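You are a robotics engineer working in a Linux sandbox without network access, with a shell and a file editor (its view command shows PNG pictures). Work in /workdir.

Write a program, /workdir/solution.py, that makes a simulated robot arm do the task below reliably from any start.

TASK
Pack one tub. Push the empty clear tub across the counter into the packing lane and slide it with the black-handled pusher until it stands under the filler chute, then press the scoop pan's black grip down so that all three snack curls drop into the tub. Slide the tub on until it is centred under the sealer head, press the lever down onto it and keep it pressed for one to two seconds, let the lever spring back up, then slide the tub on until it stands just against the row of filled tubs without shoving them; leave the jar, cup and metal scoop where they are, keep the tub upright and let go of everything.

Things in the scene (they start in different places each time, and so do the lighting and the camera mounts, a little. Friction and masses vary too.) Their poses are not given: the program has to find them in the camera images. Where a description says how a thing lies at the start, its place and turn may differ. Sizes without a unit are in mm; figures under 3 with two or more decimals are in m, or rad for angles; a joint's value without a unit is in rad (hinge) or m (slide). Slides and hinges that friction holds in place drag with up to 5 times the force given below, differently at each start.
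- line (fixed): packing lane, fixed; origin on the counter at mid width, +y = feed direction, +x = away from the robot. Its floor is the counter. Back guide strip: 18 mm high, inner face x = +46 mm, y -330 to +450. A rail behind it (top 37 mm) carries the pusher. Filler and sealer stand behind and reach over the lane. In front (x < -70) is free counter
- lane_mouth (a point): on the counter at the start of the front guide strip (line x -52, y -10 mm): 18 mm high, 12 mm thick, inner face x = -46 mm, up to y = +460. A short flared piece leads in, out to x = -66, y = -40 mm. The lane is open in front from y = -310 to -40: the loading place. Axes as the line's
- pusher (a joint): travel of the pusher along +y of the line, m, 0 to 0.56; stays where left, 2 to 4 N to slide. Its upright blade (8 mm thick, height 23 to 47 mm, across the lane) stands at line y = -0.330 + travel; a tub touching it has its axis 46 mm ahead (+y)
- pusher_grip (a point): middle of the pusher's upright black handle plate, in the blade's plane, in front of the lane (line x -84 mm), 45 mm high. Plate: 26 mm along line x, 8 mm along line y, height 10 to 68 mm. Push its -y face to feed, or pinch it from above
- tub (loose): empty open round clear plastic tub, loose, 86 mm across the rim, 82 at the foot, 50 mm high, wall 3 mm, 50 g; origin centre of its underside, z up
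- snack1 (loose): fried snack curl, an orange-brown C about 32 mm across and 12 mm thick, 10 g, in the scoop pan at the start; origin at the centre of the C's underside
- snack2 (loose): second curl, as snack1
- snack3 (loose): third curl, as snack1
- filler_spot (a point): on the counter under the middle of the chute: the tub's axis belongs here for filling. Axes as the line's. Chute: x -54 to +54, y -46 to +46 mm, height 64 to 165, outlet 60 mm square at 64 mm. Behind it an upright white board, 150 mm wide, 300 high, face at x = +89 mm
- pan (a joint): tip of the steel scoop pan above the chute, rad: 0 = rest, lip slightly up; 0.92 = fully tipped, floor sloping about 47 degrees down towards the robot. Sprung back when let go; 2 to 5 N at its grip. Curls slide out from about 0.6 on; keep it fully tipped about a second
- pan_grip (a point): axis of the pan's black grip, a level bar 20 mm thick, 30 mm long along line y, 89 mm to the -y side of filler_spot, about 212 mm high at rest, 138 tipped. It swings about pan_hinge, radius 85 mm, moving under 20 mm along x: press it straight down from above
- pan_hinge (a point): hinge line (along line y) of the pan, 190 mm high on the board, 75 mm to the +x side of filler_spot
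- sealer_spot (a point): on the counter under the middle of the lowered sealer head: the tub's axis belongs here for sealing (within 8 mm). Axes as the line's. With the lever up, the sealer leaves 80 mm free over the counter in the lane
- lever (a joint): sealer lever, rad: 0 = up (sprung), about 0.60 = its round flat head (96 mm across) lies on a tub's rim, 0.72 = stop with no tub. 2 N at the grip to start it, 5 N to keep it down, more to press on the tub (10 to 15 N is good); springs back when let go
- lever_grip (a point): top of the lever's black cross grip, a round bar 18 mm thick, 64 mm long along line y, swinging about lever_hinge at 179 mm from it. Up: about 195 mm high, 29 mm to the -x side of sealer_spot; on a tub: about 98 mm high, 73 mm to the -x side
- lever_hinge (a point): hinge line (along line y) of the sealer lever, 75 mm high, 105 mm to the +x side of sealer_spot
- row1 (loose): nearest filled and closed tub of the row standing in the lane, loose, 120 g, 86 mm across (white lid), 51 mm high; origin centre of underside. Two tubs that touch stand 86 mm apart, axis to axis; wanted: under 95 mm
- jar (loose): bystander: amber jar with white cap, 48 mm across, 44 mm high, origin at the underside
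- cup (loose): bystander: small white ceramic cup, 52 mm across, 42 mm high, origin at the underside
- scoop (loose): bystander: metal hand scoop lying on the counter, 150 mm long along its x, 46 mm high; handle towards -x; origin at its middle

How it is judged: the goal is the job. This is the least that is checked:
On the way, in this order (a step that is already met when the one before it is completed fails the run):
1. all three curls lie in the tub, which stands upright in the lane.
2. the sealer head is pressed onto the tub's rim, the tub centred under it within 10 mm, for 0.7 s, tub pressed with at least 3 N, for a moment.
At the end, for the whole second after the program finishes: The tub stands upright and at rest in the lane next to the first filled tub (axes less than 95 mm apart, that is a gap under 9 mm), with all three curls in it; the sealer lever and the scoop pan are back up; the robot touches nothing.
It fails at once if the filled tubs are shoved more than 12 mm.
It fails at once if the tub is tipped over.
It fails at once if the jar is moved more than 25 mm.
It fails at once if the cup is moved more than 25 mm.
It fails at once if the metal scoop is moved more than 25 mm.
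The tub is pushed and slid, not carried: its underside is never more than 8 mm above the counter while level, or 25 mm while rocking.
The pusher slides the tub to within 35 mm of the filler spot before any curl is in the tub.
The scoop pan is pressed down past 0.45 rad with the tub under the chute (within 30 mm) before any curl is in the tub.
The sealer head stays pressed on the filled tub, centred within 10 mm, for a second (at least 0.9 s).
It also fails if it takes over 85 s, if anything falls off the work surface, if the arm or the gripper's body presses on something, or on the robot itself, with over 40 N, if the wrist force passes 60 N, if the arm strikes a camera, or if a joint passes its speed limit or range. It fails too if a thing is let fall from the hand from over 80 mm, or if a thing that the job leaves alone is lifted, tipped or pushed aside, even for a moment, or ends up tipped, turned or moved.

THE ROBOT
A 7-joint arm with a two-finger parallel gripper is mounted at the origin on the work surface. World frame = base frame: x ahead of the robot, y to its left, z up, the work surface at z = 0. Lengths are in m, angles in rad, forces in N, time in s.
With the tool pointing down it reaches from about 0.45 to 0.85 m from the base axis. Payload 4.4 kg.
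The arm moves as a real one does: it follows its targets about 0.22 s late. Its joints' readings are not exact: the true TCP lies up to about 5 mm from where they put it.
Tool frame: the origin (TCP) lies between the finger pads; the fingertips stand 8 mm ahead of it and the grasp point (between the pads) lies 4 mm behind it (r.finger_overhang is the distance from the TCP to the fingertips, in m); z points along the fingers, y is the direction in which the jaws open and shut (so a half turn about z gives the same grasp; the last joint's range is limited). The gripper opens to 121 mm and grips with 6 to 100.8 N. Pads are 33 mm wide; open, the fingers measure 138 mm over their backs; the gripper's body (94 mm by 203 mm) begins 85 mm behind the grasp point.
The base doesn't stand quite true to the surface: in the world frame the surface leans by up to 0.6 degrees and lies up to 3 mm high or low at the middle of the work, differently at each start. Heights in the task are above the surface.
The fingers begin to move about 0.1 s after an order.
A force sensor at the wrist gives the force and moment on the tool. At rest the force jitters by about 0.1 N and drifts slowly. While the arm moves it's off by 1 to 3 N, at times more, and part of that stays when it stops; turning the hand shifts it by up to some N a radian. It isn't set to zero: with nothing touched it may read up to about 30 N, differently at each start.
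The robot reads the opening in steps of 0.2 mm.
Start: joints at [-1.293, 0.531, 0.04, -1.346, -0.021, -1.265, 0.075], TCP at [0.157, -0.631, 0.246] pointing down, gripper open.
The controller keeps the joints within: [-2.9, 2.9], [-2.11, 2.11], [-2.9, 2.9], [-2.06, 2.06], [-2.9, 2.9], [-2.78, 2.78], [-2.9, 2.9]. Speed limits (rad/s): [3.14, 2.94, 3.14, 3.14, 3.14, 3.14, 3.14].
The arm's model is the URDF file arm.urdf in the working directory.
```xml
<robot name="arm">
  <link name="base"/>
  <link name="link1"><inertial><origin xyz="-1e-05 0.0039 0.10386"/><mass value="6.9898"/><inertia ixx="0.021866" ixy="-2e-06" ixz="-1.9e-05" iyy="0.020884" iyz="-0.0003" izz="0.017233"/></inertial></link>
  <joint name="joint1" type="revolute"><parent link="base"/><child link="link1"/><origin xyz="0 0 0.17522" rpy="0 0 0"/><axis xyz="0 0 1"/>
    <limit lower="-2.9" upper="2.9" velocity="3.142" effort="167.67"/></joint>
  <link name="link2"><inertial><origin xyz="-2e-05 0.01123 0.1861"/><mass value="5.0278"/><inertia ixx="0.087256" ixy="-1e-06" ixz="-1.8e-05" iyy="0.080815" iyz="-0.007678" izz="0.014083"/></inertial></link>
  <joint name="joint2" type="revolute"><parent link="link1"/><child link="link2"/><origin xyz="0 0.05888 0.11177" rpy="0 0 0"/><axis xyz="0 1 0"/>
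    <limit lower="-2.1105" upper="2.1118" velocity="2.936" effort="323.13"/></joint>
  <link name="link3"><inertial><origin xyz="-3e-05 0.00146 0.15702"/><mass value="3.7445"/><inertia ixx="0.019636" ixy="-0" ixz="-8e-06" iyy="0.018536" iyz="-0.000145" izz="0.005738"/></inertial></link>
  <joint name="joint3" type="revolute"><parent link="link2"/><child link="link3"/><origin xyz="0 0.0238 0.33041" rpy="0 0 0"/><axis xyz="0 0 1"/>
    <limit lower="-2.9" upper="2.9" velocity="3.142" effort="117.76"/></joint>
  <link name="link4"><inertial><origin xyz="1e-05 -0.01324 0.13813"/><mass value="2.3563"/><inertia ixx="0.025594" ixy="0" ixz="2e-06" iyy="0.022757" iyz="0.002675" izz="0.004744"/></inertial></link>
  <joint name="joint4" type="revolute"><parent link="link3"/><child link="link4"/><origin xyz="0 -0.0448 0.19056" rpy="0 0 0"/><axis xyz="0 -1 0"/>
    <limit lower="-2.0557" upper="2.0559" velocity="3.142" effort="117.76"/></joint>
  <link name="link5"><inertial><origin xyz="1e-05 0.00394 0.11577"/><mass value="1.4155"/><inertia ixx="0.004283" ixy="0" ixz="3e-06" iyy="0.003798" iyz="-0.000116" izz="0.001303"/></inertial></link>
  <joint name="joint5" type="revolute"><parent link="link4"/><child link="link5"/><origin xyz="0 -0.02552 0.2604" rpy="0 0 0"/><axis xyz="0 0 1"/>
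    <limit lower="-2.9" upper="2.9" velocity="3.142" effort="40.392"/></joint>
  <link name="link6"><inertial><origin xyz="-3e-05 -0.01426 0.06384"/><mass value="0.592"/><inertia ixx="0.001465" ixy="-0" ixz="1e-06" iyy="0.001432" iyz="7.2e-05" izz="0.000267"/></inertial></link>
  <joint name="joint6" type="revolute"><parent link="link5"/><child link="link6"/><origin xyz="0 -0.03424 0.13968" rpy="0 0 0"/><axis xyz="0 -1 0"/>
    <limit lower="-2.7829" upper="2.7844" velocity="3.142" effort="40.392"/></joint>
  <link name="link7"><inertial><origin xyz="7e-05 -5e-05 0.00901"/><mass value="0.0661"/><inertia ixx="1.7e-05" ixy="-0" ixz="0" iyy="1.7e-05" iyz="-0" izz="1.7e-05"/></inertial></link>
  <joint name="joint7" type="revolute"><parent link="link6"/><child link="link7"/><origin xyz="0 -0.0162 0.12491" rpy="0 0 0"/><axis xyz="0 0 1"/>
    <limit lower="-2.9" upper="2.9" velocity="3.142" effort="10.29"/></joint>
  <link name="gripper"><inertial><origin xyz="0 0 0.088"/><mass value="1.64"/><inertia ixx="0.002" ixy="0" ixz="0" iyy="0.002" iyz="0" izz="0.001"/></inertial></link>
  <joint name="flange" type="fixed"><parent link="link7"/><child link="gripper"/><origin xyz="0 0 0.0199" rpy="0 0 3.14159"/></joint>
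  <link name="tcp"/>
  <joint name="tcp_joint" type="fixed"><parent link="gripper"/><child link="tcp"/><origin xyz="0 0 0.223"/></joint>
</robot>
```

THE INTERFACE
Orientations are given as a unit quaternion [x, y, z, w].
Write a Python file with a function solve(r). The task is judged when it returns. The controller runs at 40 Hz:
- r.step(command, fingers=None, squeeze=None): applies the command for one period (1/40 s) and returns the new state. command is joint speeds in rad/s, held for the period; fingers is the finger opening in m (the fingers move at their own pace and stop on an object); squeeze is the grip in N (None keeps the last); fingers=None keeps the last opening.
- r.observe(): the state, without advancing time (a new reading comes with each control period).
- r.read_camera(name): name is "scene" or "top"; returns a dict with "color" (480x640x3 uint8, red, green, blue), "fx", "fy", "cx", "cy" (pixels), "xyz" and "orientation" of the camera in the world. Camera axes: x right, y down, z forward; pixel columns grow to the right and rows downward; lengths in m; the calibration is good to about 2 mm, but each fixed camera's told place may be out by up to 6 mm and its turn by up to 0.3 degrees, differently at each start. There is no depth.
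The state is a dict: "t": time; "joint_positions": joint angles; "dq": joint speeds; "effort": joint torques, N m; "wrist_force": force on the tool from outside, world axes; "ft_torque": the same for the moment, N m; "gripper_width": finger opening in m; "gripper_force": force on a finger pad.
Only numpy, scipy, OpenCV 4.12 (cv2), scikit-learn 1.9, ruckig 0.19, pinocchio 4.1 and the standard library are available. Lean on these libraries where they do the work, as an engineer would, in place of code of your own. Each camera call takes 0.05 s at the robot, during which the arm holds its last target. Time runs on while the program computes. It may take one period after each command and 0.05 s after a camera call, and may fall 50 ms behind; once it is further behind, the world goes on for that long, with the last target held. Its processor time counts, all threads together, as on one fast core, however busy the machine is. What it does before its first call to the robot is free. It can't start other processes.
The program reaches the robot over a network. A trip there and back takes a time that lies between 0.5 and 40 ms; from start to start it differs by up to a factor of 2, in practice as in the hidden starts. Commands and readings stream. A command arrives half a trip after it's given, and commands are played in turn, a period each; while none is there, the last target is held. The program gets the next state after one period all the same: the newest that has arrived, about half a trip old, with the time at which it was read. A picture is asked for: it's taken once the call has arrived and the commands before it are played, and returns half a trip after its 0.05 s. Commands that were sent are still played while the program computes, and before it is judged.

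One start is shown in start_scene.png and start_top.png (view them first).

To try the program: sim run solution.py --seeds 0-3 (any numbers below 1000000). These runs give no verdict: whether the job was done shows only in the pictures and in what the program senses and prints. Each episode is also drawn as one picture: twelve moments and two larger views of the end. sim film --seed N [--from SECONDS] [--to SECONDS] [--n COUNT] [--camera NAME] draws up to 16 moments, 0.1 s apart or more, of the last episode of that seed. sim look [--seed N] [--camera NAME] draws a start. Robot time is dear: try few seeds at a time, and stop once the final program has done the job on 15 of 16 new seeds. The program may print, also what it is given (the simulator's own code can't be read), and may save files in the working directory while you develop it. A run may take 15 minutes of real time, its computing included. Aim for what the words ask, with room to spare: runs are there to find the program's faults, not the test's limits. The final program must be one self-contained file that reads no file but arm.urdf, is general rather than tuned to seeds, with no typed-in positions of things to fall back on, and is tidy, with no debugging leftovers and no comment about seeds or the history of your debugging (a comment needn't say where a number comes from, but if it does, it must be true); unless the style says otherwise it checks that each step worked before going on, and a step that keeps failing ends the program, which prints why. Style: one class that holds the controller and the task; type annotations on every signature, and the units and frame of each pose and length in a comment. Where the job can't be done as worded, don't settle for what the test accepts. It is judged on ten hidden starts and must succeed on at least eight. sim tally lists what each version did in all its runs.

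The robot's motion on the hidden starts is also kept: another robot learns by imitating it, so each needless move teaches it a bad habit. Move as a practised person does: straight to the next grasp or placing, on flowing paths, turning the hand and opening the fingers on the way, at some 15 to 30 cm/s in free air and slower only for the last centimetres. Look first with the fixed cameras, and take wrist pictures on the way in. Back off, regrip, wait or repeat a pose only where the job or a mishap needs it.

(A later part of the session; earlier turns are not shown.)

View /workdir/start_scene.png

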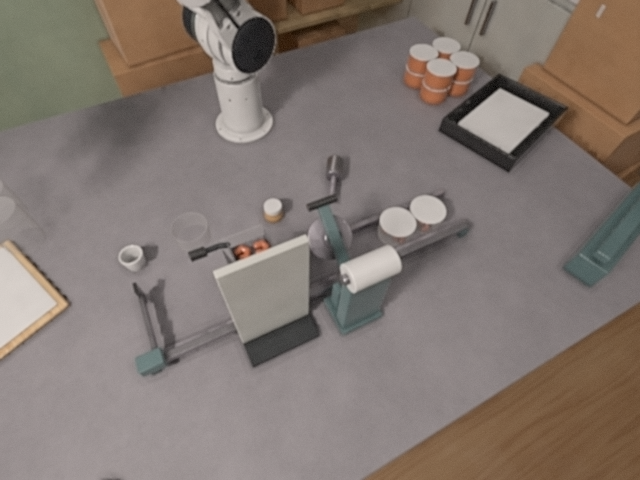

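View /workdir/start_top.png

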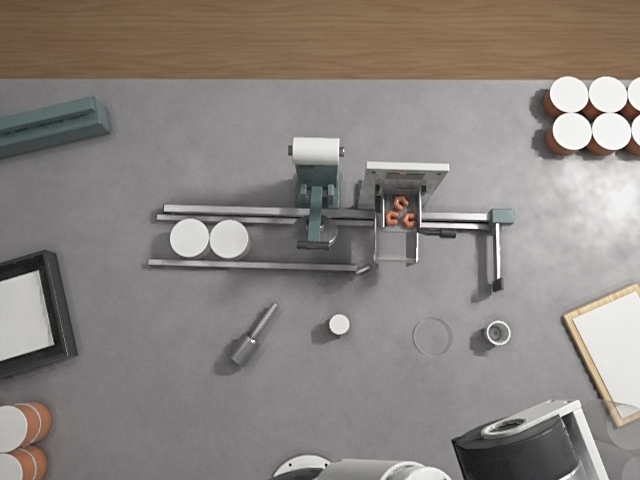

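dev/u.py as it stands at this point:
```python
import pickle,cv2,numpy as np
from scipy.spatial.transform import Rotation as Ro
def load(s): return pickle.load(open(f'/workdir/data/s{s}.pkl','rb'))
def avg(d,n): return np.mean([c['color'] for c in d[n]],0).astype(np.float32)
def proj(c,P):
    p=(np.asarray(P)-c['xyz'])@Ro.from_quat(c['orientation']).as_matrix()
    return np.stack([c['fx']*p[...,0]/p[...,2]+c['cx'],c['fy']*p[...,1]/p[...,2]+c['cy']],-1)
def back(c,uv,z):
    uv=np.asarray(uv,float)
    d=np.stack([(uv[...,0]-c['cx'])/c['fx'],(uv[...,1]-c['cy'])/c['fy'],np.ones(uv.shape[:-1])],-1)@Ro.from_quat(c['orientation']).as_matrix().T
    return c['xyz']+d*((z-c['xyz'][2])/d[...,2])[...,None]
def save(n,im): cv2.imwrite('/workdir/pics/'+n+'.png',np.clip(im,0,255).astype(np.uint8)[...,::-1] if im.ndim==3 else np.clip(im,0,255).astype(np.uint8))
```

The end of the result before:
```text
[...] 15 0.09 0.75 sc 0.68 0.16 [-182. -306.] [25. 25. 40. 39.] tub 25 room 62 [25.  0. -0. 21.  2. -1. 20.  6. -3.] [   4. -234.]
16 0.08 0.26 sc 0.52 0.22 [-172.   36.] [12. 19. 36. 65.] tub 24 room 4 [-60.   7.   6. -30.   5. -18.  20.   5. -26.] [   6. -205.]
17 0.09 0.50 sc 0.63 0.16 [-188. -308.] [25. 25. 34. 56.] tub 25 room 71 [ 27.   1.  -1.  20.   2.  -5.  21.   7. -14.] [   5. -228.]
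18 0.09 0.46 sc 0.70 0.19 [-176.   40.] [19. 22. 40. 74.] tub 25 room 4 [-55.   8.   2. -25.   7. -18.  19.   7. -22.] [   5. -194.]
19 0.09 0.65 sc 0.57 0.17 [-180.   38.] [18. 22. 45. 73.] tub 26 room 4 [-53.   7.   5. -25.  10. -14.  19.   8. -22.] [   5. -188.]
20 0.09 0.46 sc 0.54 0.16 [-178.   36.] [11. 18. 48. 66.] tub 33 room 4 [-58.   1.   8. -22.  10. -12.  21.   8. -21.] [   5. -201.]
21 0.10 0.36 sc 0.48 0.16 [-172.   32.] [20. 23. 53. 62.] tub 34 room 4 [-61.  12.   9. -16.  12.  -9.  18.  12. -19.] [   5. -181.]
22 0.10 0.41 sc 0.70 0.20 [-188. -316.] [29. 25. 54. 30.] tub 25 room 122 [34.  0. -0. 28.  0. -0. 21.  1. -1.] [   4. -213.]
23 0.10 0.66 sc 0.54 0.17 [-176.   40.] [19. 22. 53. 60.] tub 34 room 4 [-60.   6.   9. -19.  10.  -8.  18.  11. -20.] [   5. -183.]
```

```bash
cd /workdir; cat > dev/part2.py <<'E'
class TubPacker:
    """Drives the arm along hand poses and does the steps of the job."""

    def __init__(self, robot: Any) -> None:
        self.robot = robot
        self.model = pin.buildModelFromUrdf("arm.urdf")
        self.data = self.model.createData()
        self.tcp = self.model.getFrameId("tcp")
        self.tcp_to_hand = pin.SE3(np.diag([1.0, -1.0, -1.0]), np.array([0, 0, robot.finger_overhang]))
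        self.states = [robot.observe()]
        self.joints = np.array(self.states[0]["joint_positions"])  # rad, commanded
        self.swivel = self.joints[2]  # rad, commanded to joint 3
        self.opening = CRADLE  # m, commanded to the fingers
        self.lane = pin.SE3.Identity()  # lane frame in the world, m
        self.pose = np.zeros(6)  # commanded hand pose
        self.speed = 0.0  # m/s, commanded along the path
        self.places: dict[str, Array] = {}  # origins of the lane's parts, m, lane frame
        self.views: dict[str, View] = {}  # the first pictures, posed in the lane frame
        self.push_pose = np.zeros(6)  # hand pose on the pusher's handle that puts the tub at lane y = 0

    # ------------------------------------------------------------ controller

    def hand_pose(self, joints: Array) -> Array:
        """Hand pose at the given joint angles (rad)."""
        pin.framesForwardKinematics(self.model, self.data, joints)
        hand = self.lane.actInv(self.data.oMf[self.tcp] * self.tcp_to_hand)
        return np.r_[hand.translation, Rotation.from_matrix(hand.rotation).as_euler("zxy")]

    def measured(self, index: int = -1) -> Array:
        """Hand pose according to a past reading, by default the newest."""
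        return self.hand_pose(self.states[index]["joint_positions"])

    def forces(self, since: int) -> Array:
        """Wrist forces (N, lane axes, not zeroed) from a past reading on."""
        return np.array([state["wrist_force"] for state in self.states[since:]]) @ self.lane.rotation

    def command(self, pose: Array) -> None:
        """Send the arm to a nearby hand pose for one period."""
        goal = self.lane * pin.SE3(hand_axes(pose), pose[:3]) * self.tcp_to_hand.inverse()
        joints, free = self.joints.copy(), [0, 1, 3, 4, 5, 6]
        joints[2] = self.swivel
        for _ in range(3):
            jacobian = pin.computeFrameJacobian(self.model, self.data, joints, self.tcp, pin.LOCAL)
            error = pin.log6(pin.updateFramePlacement(self.model, self.data, self.tcp).actInv(goal)).vector
            joints[free] += np.linalg.solve(jacobian[:, free], error)
        speeds = (joints - self.joints) / PERIOD
        if (np.any(np.abs(joints) > self.model.upperPositionLimit - 0.01)
                or np.any(np.abs(speeds) > 0.8 * self.model.velocityLimit)):
            raise RuntimeError("the path leaves the arm's reach")
        self.states.append(self.robot.step(speeds, fingers=self.opening, squeeze=60.0))
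        self.joints, self.pose = joints, pose
        if np.linalg.norm(self.states[-1]["wrist_force"] - self.states[0]["wrist_force"]) > FORCE_LIMIT:
            raise RuntimeError("the hand is jammed against something")

    def follow(self, path: Array, speed: float, end_speed: float = 0.0,
               until: Callable[[], bool] | None = None) -> bool:
        """Follow closely spaced hand poses at up to `speed` (m/s); True if `until` cut the move short.

        The move starts at the speed at which the last one ended, so that moves flow into each other.
        """
        steps = np.diff(path, axis=0) * (1, 1, 1, 0.15, 0.15, 0.15)  # a radian counts as 0.15 m
        along = np.r_[0, np.cumsum(np.linalg.norm(steps, axis=1))]
        spline, swivel = CubicSpline(along, path), self.swivel
        limits, timing = ruckig.InputParameter(1), ruckig.Trajectory(1)
        limits.current_velocity, limits.target_velocity = [self.speed], [end_speed]
        limits.current_position, limits.target_position = [0.0], [along[-1]]
        limits.max_velocity, limits.max_acceleration, limits.max_jerk = [speed], [ACCELERATION], [JERK]
        ruckig.Ruckig(1).calculate(limits, timing)
        for time in np.linspace(0, timing.duration, max(round(timing.duration / PERIOD), 1) + 1)[1:]:
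            distance = timing.at_time(time)[0][0]
            self.swivel = swivel + (ELBOW_SWIVEL - swivel) * np.sin(np.pi / 2 * distance / along[-1])
            self.command(spline(distance))
            if until is not None and until():
                self.speed = 0.0
                return True
        self.speed = end_speed
        return False

    def move(self, via: Sequence[Array], speed: float, end_speed: float = 0.0,
             until: Callable[[], bool] | None = None) -> bool:
        """Move to the last of the hand poses, rounding off the others; speeds in m/s."""
        return self.follow(curve([self.pose, *via]), speed, end_speed, until)

    def hold(self, seconds: float) -> None:
        """Keep the commanded pose."""
        for _ in range(round(seconds / PERIOD)):
            self.command(self.pose)

    def resisted(self, direction: Sequence[float], force: float) -> bool:
        """Whether the resistance to moving in a direction (lane axes) has just risen by `force` (N)."""
        resistance = -self.forces(-8) @ direction
        return resistance[-1] - resistance.min() > force

    def shift_lane(self, shift: Array) -> None:
        """Move the lane frame (m, along its axes) to where the hand has felt it to be."""
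        self.lane = self.lane * pin.SE3(np.eye(3), shift)
        self.pose = moved(self.pose, *-shift)

    def look(self, name: str) -> View:
        """A new picture from a fixed camera, posed in the lane frame."""
        fitted = self.views[name]
        return {**make_view([self.robot.read_camera(name)]), "R": fitted["R"], "p": fitted["p"]}

    # ------------------------------------------------------------ task

    def survey(self) -> Array:
        """Find everything in the pictures; returns the hand poses that push the tub into the lane."""
        views = {name: make_view([self.robot.read_camera(name) for _ in range(3)]) for name in ("top", "scene")}
        self.lane, self.places, self.views = fit_lane(views)
        self.pose = self.hand_pose(self.joints)
        bystanders = find_bystanders(self.views["top"])
        tub, score = find_tub(list(self.views.values()), (-0.32, -0.11), (-0.40, 0.20), bystanders)
        if score < 0.3:
            raise RuntimeError("the empty tub is not in sight")
        return plan_loading(self.lane, self.places, tub, obstacle_points(self.places, bystanders))

    def load(self, path: Array) -> None:
        """Come down behind the tub and push it along the hand poses until it meets the back strip."""
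        ahead = np.array([np.cos(path[0, 3]), np.sin(path[0, 3])])
        behind = moved(path[0], *(-0.018 * ahead))
        above = moved(behind, z=0.13)
        # Swing round the base on the way, so that the wrist stays outside the arm's inner reach.
        middle = (self.pose + above) / 2
        outward = middle[:2] - self.lane.actInv(SHOULDER)[:2]
        outward /= np.linalg.norm(outward)
        for bulge in np.arange(0, 0.2, 0.01):
            approach = curve([self.pose, moved(middle, *(bulge * outward)), above, moved(behind, z=0.04),
                              behind, path[0]])
            if wrist_room(self.lane, approach[:60]).min() > 0.01:
                break
        self.follow(approach, FREE_SPEED, 0.05)

        near = np.flatnonzero(path[:, 0] < path[-1, 0] - 0.010)[-1]
        self.follow(path[:near + 1], SLIDE_SPEED, 0.012)
        if not self.move([moved(self.pose, x=0.028)], 0.012, until=lambda: self.resisted((1, 0, 0), 1.5)):
            raise RuntimeError("the tub did not arrive at the back strip")
        self.shift_lane(np.array([self.measured()[0] - path[-1, 0], 0, 0]))

    def choose_push_pose(self) -> Array:
        """Hand pose for the pusher (tub at lane y = 0), leaning away from the chute as far as reach allows."""
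        behind_tub = TUB_AHEAD_OF_BLADE + 0.004 + FINGER_THICKNESS
        for lean in np.arange(-0.16, 0.0, 0.02):
            pose = np.array([-0.090, -behind_tub, 0.052, 0.0, 0.14, lean])
            stroke = np.linspace(pose, moved(pose, y=self.places["row1"][1] - 2 * TUB_RADIUS), 20)
            stroke[0, 1] = self.places["pusher"][1]
            if wrist_room(self.lane, np.linspace(stroke[0], stroke[-1])).min() > 0:
                break
        return pose

    def feed_to_filler(self) -> None:
        """Go round behind the pusher's handle, feel where it is, and slide the tub under the chute."""
        self.push_pose = self.choose_push_pose()
        touch = moved(self.push_pose, y=self.places["pusher"][1] + TUB_AHEAD_OF_BLADE)
        back = moved(self.pose, x=-0.035, z=0.01)
        self.move([moved(self.pose, x=-0.015), back], FREE_SPEED, 0.12)
        self.opening = 0.0
        over = (back + touch) / 2
        over[1:3] = back[1], 0.105
        self.move([moved(back, x=-0.012, z=0.012), over, moved(touch, y=-0.04, z=0.055),
                   moved(touch, y=-0.04), moved(touch, y=-0.012)], FREE_SPEED, 0.03)
        since = len(self.states)
        self.move([moved(touch, y=0.024)], 0.03, 0.03)
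        resistance = -self.forces(since)[:, 1]
        rise = resistance[3:] - resistance[:-3]
        if rise.max() < 1.0:
            raise RuntimeError("the pusher's handle was not felt")
        self.push_pose[1] += self.measured(since + int(np.argmax(rise > 0.5 * rise.max())) + 3)[1] - touch[1]
        self.slide_tub(self.places["filler"][1])

    def slide_tub(self, y: float) -> None:
        """Push the handle until the tub's axis stands at lane y (m)."""
        self.move([moved(self.push_pose, y=y)], SLIDE_SPEED)
        self.hold(0.15)

    def fill(self) -> None:
        """Tip the pan by its grip, let it back up and return to the pusher."""
        handle = self.pose
        arc = grip_arc(self.places["filler"] + PAN_HINGE, PAN_ARM, PAN_GRIP_RADIUS, PAN_UP, PAN_TIPPED)
        top = moved(arc[0], z=0.012)
        way = [moved(handle, y=-0.02), moved(handle, y=-0.02, z=0.06), moved(handle, y=-0.02, z=0.20),
               moved(top, z=0.035), top]
        self.move(way, FREE_SPEED, 0.03)
        if not self.move([moved(top, z=-0.035)], 0.03, until=lambda: self.resisted((0, 0, -1), 1.0)):
            raise RuntimeError("the pan's grip was not felt")
        self.shift_lane(np.array([0, 0, self.measured()[2] - arc[0, 2]]))
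        self.speed = 0.03
        down = arc[(arc[:, 2] < self.pose[2] - 0.005) & (arc[:, 2] > arc[-1, 2] + 0.004)]
        self.move(down, 0.07, 0.008)
        self.move([moved(self.pose, z=-0.012)], 0.008, until=lambda: self.resisted((0, 0, -1), 1.5))
        self.hold(1.0)
        self.move([*down[-4::-8], top, *way[-2:0:-1], way[0], moved(handle, y=-0.008)], FREE_SPEED)

    def seal(self) -> None:
        """Press the lever onto the tub, let it back up and return to the pusher."""
        handle = self.pose
        arc = grip_arc(self.places["sealer"] + LEVER_HINGE, LEVER_ARM, LEVER_GRIP_RADIUS, LEVER_UP, LEVER_ON_TUB)
        top = moved(arc[0], z=0.008)
        way = [moved(handle, y=-0.015), moved(handle, y=-0.015, z=0.06), moved(handle, z=0.18),
               moved(top, z=0.035), top]
        self.move(way, FREE_SPEED, 0.04)
        unloaded = self.forces(-8)[:, 2].mean()
        down = arc[arc[:, 2] > arc[-1, 2] + 0.005]
        self.move(down[::2], 0.09, 0.008)
        self.move([moved(self.pose, z=-0.020)], 0.008, until=lambda: self.forces(-1)[0, 2] - unloaded > 9)
        for _ in range(round(1.3 / PERIOD)):
            excess = self.forces(-1)[0, 2] - unloaded - 12.5
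            self.command(moved(self.pose, z=np.clip(0.0003 * excess, -0.004, 0.004) * PERIOD))
        self.move([*down[-4::-8], top, *way[-2:0:-1], way[0], moved(handle, y=-0.008)], FREE_SPEED)

    def run(self) -> None:
        """Do the whole job."""
        self.load(self.survey())
        self.feed_to_filler()
        self.fill()
        self.slide_tub(self.places["sealer"][1])
        self.seal()
        self.slide_tub(self.places["row1"][1] - 2 * TUB_RADIUS - ROW_GAP)
        self.move([moved(self.pose, y=-0.02), moved(self.pose, y=-0.03, z=0.06)], FREE_SPEED)
        self.hold(LAG)


def solve(r: Any) -> None:
    """Pack one tub, or print why the job had to stop."""
    try:
        TubPacker(r).run()
    except RuntimeError as reason:
        print(f"Stopped: {reason}")
E
cat > dev/mock.py <<'E'
# kinematic dry run on saved layouts: reach and clearance only
import sys,os;os.chdir('/workdir');sys.path[:0]=['/workdir','/workdir/dev']
from u import *
import solution as S,pinocchio as pin
np.set_printoptions(suppress=True,linewidth=220)
class R:
    finger_overhang=0.008
    def __init__(s): s.q=np.array([-1.293,0.531,0.04,-1.346,-0.021,-1.265,0.075]);s.h=[s.q.copy()]*9;s.log=[];s.blade=None
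    def observe(s): return dict(joint_positions=s.h[-9],wrist_force=np.zeros(3),t=0,gripper_width=0.0)
    def step(s,v,fingers=None,squeeze=None):
        s.q=s.q+v/40;s.h.append(s.q);p=s.p;o=s.observe();L=p.lane;p.lane=s.lane;m=p.hand_pose(s.h[-9]);p.lane=L;f=np.zeros(3)
        fr=sys._getframe(1)
        while fr.f_back.f_code.co_name!='run': fr=fr.f_back
        ph=fr.f_code.co_name;pl=p.places
        if ph=='load': f[0]=-5000*max(0,m[0]-s.path[-1,0])
        elif abs(m[0]+.09)<.01 and m[2]<.068 and 0<m[1]+.012-s.blade<.01: f[1]=-5;s.blade=m[1]+.012
        if ph=='fill' and m[0]>-.03 and m[2]<.222: f[2]=3+5000*max(0,.148-m[2])
        if ph=='seal' and abs(m[1]-pl['sealer'][1])<.01 and m[2]<.196: f[2]=4+5000*max(0,.098-m[2])
        o['wrist_force']=s.lane.rotation@f;s.log.append((ph,m,fingers,s.blade,v,f));return o
def dry(lane,pl,tub,by):
    r=R();p=S.TubPacker(r);r.p=p;r.lane=lane;r.blade=pl['pusher'][1]
    def survey():
        p.lane,p.places=lane,dict(pl);p.pose=p.hand_pose(p.joints);r.path=S.plan_loading(lane,pl,tub,S.obstacle_points(pl,by));return r.path
    p.survey=survey;p.pan_is_empty=lambda:True;p.row_gap=lambda *a:0.003
    err=''
    try: p.run()
    except RuntimeError as e: err=str(e)
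    out={};H=S.HAND[0]
    for i,(ph,m,w,b,v,f) in enumerate(r.log):
        w=np.mean([l[2] for l in r.log[max(0,i-20):i+1]])
        S.HAND[0]=(H[0],np.array([.0165,w/2+.009,.052]))
        ob=S.obstacle_points({**pl,'pusher':np.array([0,b,0])},by)
        if abs(m[1]+.012-b)<.02 and m[2]<.06 and ph!='load' or ph in('fill','seal','move','finish','slide_tub','hold'): ob=ob[abs(ob[:,1]-b-.004)>1e-6]
        if ph=='fill' and m[0]>-.02: ob=ob[abs(ob[:,0]+.017)>1e-6]
        if ph=='seal' and abs(m[1]-pl['sealer'][1])<.01: ob=ob[abs(ob[:,0]+.043)>1e-6]
        c=S.hand_clearance(m[None],ob).ravel();c=np.array([c[0],c[1:].min()]);out[ph]=np.minimum(out.get(ph,1),c)
    S.HAND[0]=H;Q=np.array(r.h);V=np.array([l[4] for l in r.log]+[np.zeros(7)])
    return '%.1fs q4 %.3f q7 %.1f v %.2f a %.1f '%(len(r.log)/40,Q[:,3].min(),abs(Q[:,6]).max(),abs(V).max(),abs(np.diff(V,axis=0)).max()*40)+' '.join(f'{k[:4]}{(v*1e3).round().astype(int)}' for k,v in out.items())+' '+err
def job(a):
    i,j=a;H,pl,tub,by=L[i]
    if j is not None: H=pin.SE3(pin.exp3(np.array([0,0,j[2]])),np.array([j[0],j[1],0])).homogeneous
    return f'{a} '+dry(pin.SE3(H),pl,tub,by)
L=pickle.load(open('data/layouts.pkl','rb'))
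from multiprocessing import Pool
for o in Pool(4).map(job,[(i,None) for i in range(24)]+[(i,j) for i in (0,10,16) for j in((.525,.09,.1),(.525,-.09,-.1),(.525,.05,-.1),(.56,0,0))]): print(o)
E
cat dev/part1.py dev/part2.py > solution.py; export OMP_NUM_THREADS=1 OPENBLAS_NUM_THREADS=1; python3 dev/mock.py
```

```text
multiprocessing.pool.RemoteTraceback: 
"""
Traceback (most recent call last):
  File "/workdir/dev/mock.py", line 42, in job
    return f'{a} '+dry(pin.SE3(H),pl,tub,by)
                   ~~~^^^^^^^^^^^^^^^^^^^^^^
  File "/workdir/dev/mock.py", line 38, in dry
    return '%.1fs q4 %.3f q7 %.1f v %.2f a %.1f '%(len(r.log)/40,Q[:,3].min(),abs(Q[:,6]).max(),abs(V).max(),abs(np.diff(V,axis=0)).max()*40)+' '.join(f'{k[:4]}{(v*1e3).round().astype(int)}' for k,v in out.items())+' '+err
                                                                                                             ~~~~~~~~~~~~~~~~~~~~~~~~~~^^
ValueError: zero-size array to reduction operation maximum which has no identity
"""

The above exception was the direct cause of the following exception:

Traceback (most recent call last):
  File "/workdir/dev/mock.py", line 45, in <module>
    for o in Pool(4).map(job,[(i,None) for i in range(24)]+[(i,j) for i in (0,10,16) for j in((.525,.09,.1),(.525,-.09,-.1),(.525,.05,-.1),(.56,0,0))]): print(o)
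             ~~~~~~~~~~~^^^^^^^^^^^^^^^^^^^^^^^^^^^^^^^^^^^^^^^^^^^^^^^^^^^^^^^^^^^^^^^^^^^^^^^^^^^^^^^^^^^^^^^^^^^^^^^^^^^^^^^^^^^^^^^^^^^^^^^^^^^^^^^
ValueError: zero-size array to reduction operation maximum which has no identity
```

```bash
cd /workdir; sed -i 's/+\[np.zeros(7)\])/+[np.zeros(7)]*2)/' dev/mock.py; export OMP_NUM_THREADS=1 OPENBLAS_NUM_THREADS=1; python3 dev/mock.py
```

```text
(0, None) 0.2s q4 -1.398 q7 0.1 v 1.73 a 69.3 load[375 386] the path leaves the arm's reach
(1, None) 0.2s q4 -1.502 q7 0.1 v 2.17 a 86.7 load[443 450] the path leaves the arm's reach
(2, None) 0.2s q4 -1.498 q7 0.1 v 2.07 a 82.8 load[408 424] the path leaves the arm's reach
(3, None) 0.2s q4 -1.500 q7 0.1 v 2.14 a 85.7 load[402 419] the path leaves the arm's reach
(4, None) 0.2s q4 -1.435 q7 0.1 v 1.96 a 78.3 load[420 421] the path leaves the arm's reach
(5, None) 0.2s q4 -1.501 q7 0.1 v 2.15 a 86.0 load[424 438] the path leaves the arm's reach
(6, None) 0.2s q4 -1.504 q7 0.1 v 2.18 a 87.4 load[375 397] the path leaves the arm's reach
(7, None) 0.2s q4 -1.502 q7 0.1 v 2.16 a 86.4 load[377 398] the path leaves the arm's reach
(8, None) 0.2s q4 -1.436 q7 0.1 v 2.07 a 82.8 load[457 454] the path leaves the arm's reach
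(9, None) 0.2s q4 -1.429 q7 0.1 v 1.98 a 79.1 load[486 478] the path leaves the arm's reach
(10, None) 0.2s q4 -1.501 q7 0.1 v 2.16 a 86.4 load[401 418] the path leaves the arm's reach
(11, None) 0.2s q4 -1.505 q7 0.1 v 2.16 a 86.2 load[385 408] the path leaves the arm's reach
(12, None) 0.2s q4 -1.500 q7 0.1 v 2.14 a 85.4 load[377 398] the path leaves the arm's reach
(13, None) 0.2s q4 -1.427 q7 0.1 v 2.05 a 82.2 load[469 464] the path leaves the arm's reach
(14, None) 0.2s q4 -1.500 q7 0.1 v 2.16 a 86.3 load[313 351] the path leaves the arm's reach
(15, None) 0.2s q4 -1.480 q7 0.1 v 2.33 a 93.1 load[503 493] the path leaves the arm's reach
(16, None) 0.2s q4 -1.499 q7 0.1 v 2.08 a 83.2 load[357 382] the path leaves the arm's reach
(17, None) 0.2s q4 -1.424 q7 0.1 v 2.51 a 100.5 load[375 384] the path leaves the arm's reach
(18, None) 0.2s q4 -1.499 q7 0.1 v 2.07 a 83.0 load[411 427] the path leaves the arm's reach
(19, None) 0.2s q4 -1.503 q7 0.1 v 2.13 a 85.2 load[423 438] the path leaves the arm's reach
(20, None) 0.2s q4 -1.514 q7 0.1 v 2.28 a 91.3 load[456 465] the path leaves the arm's reach
(21, None) 0.2s q4 -1.498 q7 0.1 v 2.06 a 82.5 load[434 450] the path leaves the arm's reach
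(22, None) 0.2s q4 -1.382 q7 0.1 v 1.73 a 69.3 load[390 394] the path leaves the arm's reach
(23, None) 0.2s q4 -1.505 q7 0.1 v 2.16 a 86.4 load[437 451] the path leaves the arm's reach
(0, (0.525, 0.09, 0.1)) 0.2s q4 -1.435 q7 0.1 v 2.10 a 84.1 load[497 490] the path leaves the arm's reach
(0, (0.525, -0.09, -0.1)) 0.2s q4 -1.395 q7 0.1 v 1.85 a 73.8 load[348 364] the path leaves the arm's reach
(0, (0.525, 0.05, -0.1)) 0.2s q4 -1.437 q7 0.1 v 1.89 a 75.8 load[449 452] the path leaves the arm's reach
(0, (0.56, 0, 0)) 0.2s q4 -1.427 q7 0.1 v 2.27 a 90.8 load[440 438] the path leaves the arm's reach
(10, (0.525, 0.09, 0.1)) 0.2s q4 -1.519 q7 0.1 v 2.41 a 96.5 load[438 452] the path leaves the arm's reach
(10, (0.525, -0.09, -0.1)) 0.2s q4 -1.491 q7 0.1 v 2.04 a 81.4 load[307 350] the path leaves the arm's reach
(10, (0.525, 0.05, -0.1)) 0.2s q4 -1.498 q7 0.1 v 2.10 a 84.2 load[414 438] the path leaves the arm's reach
(10, (0.56, 0, 0)) 0.2s q4 -1.503 q7 0.1 v 2.19 a 87.5 load[383 405] the path leaves the arm's reach
(16, (0.525, 0.09, 0.1)) 0.0s q4 -1.346 q7 0.1 v 0.00 a 0.0  there is no clear way to push the tub into the lane
(16, (0.525, -0.09, -0.1)) 0.3s q4 -1.574 q7 0.1 v 2.43 a 97.3 load[296 344] the path leaves the arm's reach
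(16, (0.525, 0.05, -0.1)) 0.0s q4 -1.346 q7 0.1 v 0.00 a 0.0  there is no clear way to push the tub into the lane
(16, (0.56, 0, 0)) 0.2s q4 -1.501 q7 0.1 v 2.12 a 84.7 load[372 396] the path leaves the arm's reach
```

```bash
cd /workdir; python3 - <<'E'
s=open('dev/part2.py').read()
s=s.replace("""            error = pin.log6(pin.updateFramePlacement(self.model, self.data, self.tcp).actInv(goal)).vector
""","""            pin.framesForwardKinematics(self.model, self.data, joints)
            error = pin.log6(self.data.oMf[self.tcp].actInv(goal)).vector
""")
open('dev/part2.py','w').write(s)
E
cat dev/part1.py dev/part2.py > solution.py;export OMP_NUM_THREADS=1 OPENBLAS_NUM_THREADS=1; python3 dev/mock.py
```

```text
(0, None) 29.4s q4 -1.961 q7 2.4 v 1.46 a 14.4 load[27 24] feed[20 17] fill[20 16] slid[20 14] seal[27 14] move[37 26] hold[37 29] 
(1, None) 30.2s q4 -1.990 q7 1.8 v 1.03 a 18.2 load[28 14] feed[21 12] fill[21 23] slid[21 20] seal[29 20] move[38 32] hold[42 34] 
(2, None) 32.4s q4 -1.965 q7 1.9 v 1.26 a 18.7 load[21 17] feed[21 14] fill[21 23] slid[15 20] seal[29 20] move[15 32] hold[42 34] 
(3, None) 30.1s q4 -1.993 q7 1.8 v 1.05 a 17.1 load[27 16] feed[21 15] fill[21 23] slid[21 20] seal[29 20] move[37 32] hold[42 36] 
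(4, None) 29.5s q4 -1.879 q7 2.1 v 1.17 a 17.5 load[26 16] feed[21 15] fill[21 23] slid[20 20] seal[30 20] move[39 32] hold[42 36] 
(5, None) 30.1s q4 -1.992 q7 1.8 v 1.06 a 18.4 load[28 14] feed[21 12] fill[21 23] slid[15 20] seal[30 20] move[15 31] hold[43 34] 
(6, None) 29.9s q4 -1.996 q7 1.6 v 1.04 a 17.2 load[27 25] feed[21 23] fill[21 23] slid[20 20] seal[29 20] move[31 31] hold[42 34] 
(7, None) 29.8s q4 -1.989 q7 1.6 v 1.05 a 18.2 load[27 24] feed[21 23] fill[21 23] slid[21 20] seal[29 20] move[37 32] hold[42 34] 
(8, None) 29.4s q4 -1.946 q7 2.3 v 1.17 a 13.7 load[27 17] feed[20 14] fill[20 14] slid[20 13] seal[29 13] move[36 24] hold[36 28] 
(9, None) 29.8s q4 -1.905 q7 2.2 v 1.14 a 17.2 load[27 24] feed[21 23] fill[21 23] slid[16 20] seal[29 20] move[16 32] hold[42 35] 
(10, None) 30.1s q4 -1.995 q7 1.8 v 1.04 a 18.1 load[28 14] feed[21 12] fill[21 23] slid[21 20] seal[29 20] move[27 32] hold[42 37] 
(11, None) 32.3s q4 -1.987 q7 1.9 v 1.28 a 17.7 load[22 15] feed[21 13] fill[21 23] slid[21 20] seal[28 20] move[25 32] hold[42 35] 
(12, None) 30.2s q4 -1.994 q7 1.8 v 1.03 a 17.8 load[30 14] feed[21 12] fill[21 23] slid[21 20] seal[29 20] move[39 32] hold[42 35] 
(13, None) 29.8s q4 -1.885 q7 2.3 v 1.18 a 17.7 load[26 24] feed[21 21] fill[21 23] slid[20 20] seal[29 20] move[36 31] hold[42 35] 
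(14, None) 29.4s q4 -1.986 q7 2.1 v 1.23 a 12.7 load[28 14] feed[20 12] fill[20 12] slid[20 11] seal[29 11] move[35 23] hold[35 28] 
(15, None) 29.6s q4 -1.821 q7 2.0 v 1.09 a 18.7 load[27 23] feed[21 23] fill[21 23] slid[21 20] seal[30 20] move[37 32] hold[42 35] 
(16, None) 32.2s q4 -1.948 q7 2.2 v 1.65 a 17.4 load[13 19] feed[21 22] fill[21 23] slid[15 20] seal[29 20] move[15 32] hold[42 35] 
(17, None) 29.4s q4 -1.945 q7 2.3 v 1.47 a 13.9 load[27 17] feed[20 15] fill[20 16] slid[20 14] seal[29 14] move[35 26] hold[38 29] 
(18, None) 32.5s q4 -1.978 q7 1.9 v 1.36 a 18.7 load[20 20] feed[21 17] fill[21 23] slid[20 20] seal[29 20] move[33 32] hold[42 36] 
(19, None) 32.4s q4 -1.988 q7 1.9 v 1.35 a 18.3 load[20 18] feed[21 16] fill[21 23] slid[21 20] seal[29 20] move[34 32] hold[42 34] 
(20, None) 32.8s q4 -2.035 q7 2.0 v 1.45 a 17.9 load[13 18] feed[21 17] fill[21 23] slid[20 20] seal[29 20] move[35 32] hold[42 35] 
(21, None) 32.7s q4 -1.983 q7 1.8 v 1.20 a 18.0 load[22 15] feed[21 12] fill[21 23] slid[21 20] seal[29 20] move[23 32] hold[42 36] 
(22, None) 29.4s q4 -1.955 q7 2.3 v 1.50 a 16.1 load[31 26] feed[21 23] fill[21 23] slid[20 20] seal[18 20] move[38 24] hold[42 35] 
(23, None) 32.6s q4 -2.008 q7 1.8 v 1.26 a 18.0 load[20 15] feed[21 13] fill[21 23] slid[20 20] seal[29 20] move[38 32] hold[42 37] 
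(0, (0.525, 0.09, 0.1)) 29.7s q4 -1.955 q7 2.4 v 1.17 a 14.0 load[27 24] feed[20 14] fill[20 14] slid[20 13] seal[26 13] move[36 24] hold[36 27] 
(0, (0.525, -0.09, -0.1)) 29.3s q4 -1.954 q7 2.4 v 1.58 a 13.4 load[27 24] feed[20 14] fill[20 14] slid[20 13] seal[26 13] move[36 24] hold[36 27] 
(0, (0.525, 0.05, -0.1)) 29.6s q4 -1.964 q7 2.1 v 1.20 a 12.8 load[27 20] feed[20 10] fill[20 10] slid[20  9] seal[24  9] move[33 20] hold[33 23] 
(0, (0.56, 0, 0)) 29.6s q4 -1.955 q7 2.3 v 1.29 a 16.5 load[27 24] feed[21 23] fill[21 23] slid[20 20] seal[27 20] move[38 31] hold[42 34] 
(10, (0.525, 0.09, 0.1)) 30.5s q4 -2.017 q7 2.0 v 1.33 a 13.8 load[28 14] feed[20 11] fill[20 14] slid[20 13] seal[29 13] move[27 24] hold[36 29] 
(10, (0.525, -0.09, -0.1)) 29.8s q4 -1.992 q7 2.0 v 1.20 a 13.2 load[28 13] feed[20 11] fill[20 14] slid[20 13] seal[29 13] move[27 24] hold[36 29] 
(10, (0.525, 0.05, -0.1)) 30.6s q4 -2.015 q7 1.9 v 1.32 a 12.6 load[27 14] feed[20 10] fill[20 10] slid[20  9] seal[29  9] move[28 21] hold[33 25] 
(10, (0.56, 0, 0)) 30.1s q4 -2.002 q7 1.9 v 1.07 a 16.4 load[27 14] feed[21 12] fill[21 23] slid[21 20] seal[29 20] move[27 32] hold[42 37] 
(16, (0.525, 0.09, 0.1)) 0.0s q4 -1.346 q7 0.1 v 0.00 a 0.0  there is no clear way to push the tub into the lane
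(16, (0.525, -0.09, -0.1)) 32.0s q4 -1.990 q7 2.3 v 1.91 a 13.2 load[10 18] feed[20 14] fill[20 14] slid[16 13] seal[29 13] move[16 24] hold[36 28] 
(16, (0.525, 0.05, -0.1)) 0.0s q4 -1.346 q7 0.1 v 0.00 a 0.0  there is no clear way to push the tub into the lane
(16, (0.56, 0, 0)) 32.3s q4 -1.987 q7 2.2 v 1.68 a 16.3 load[10 18] feed[21 22] fill[21 23] slid[15 20] seal[30 20] move[15 32] hold[42 35]
```

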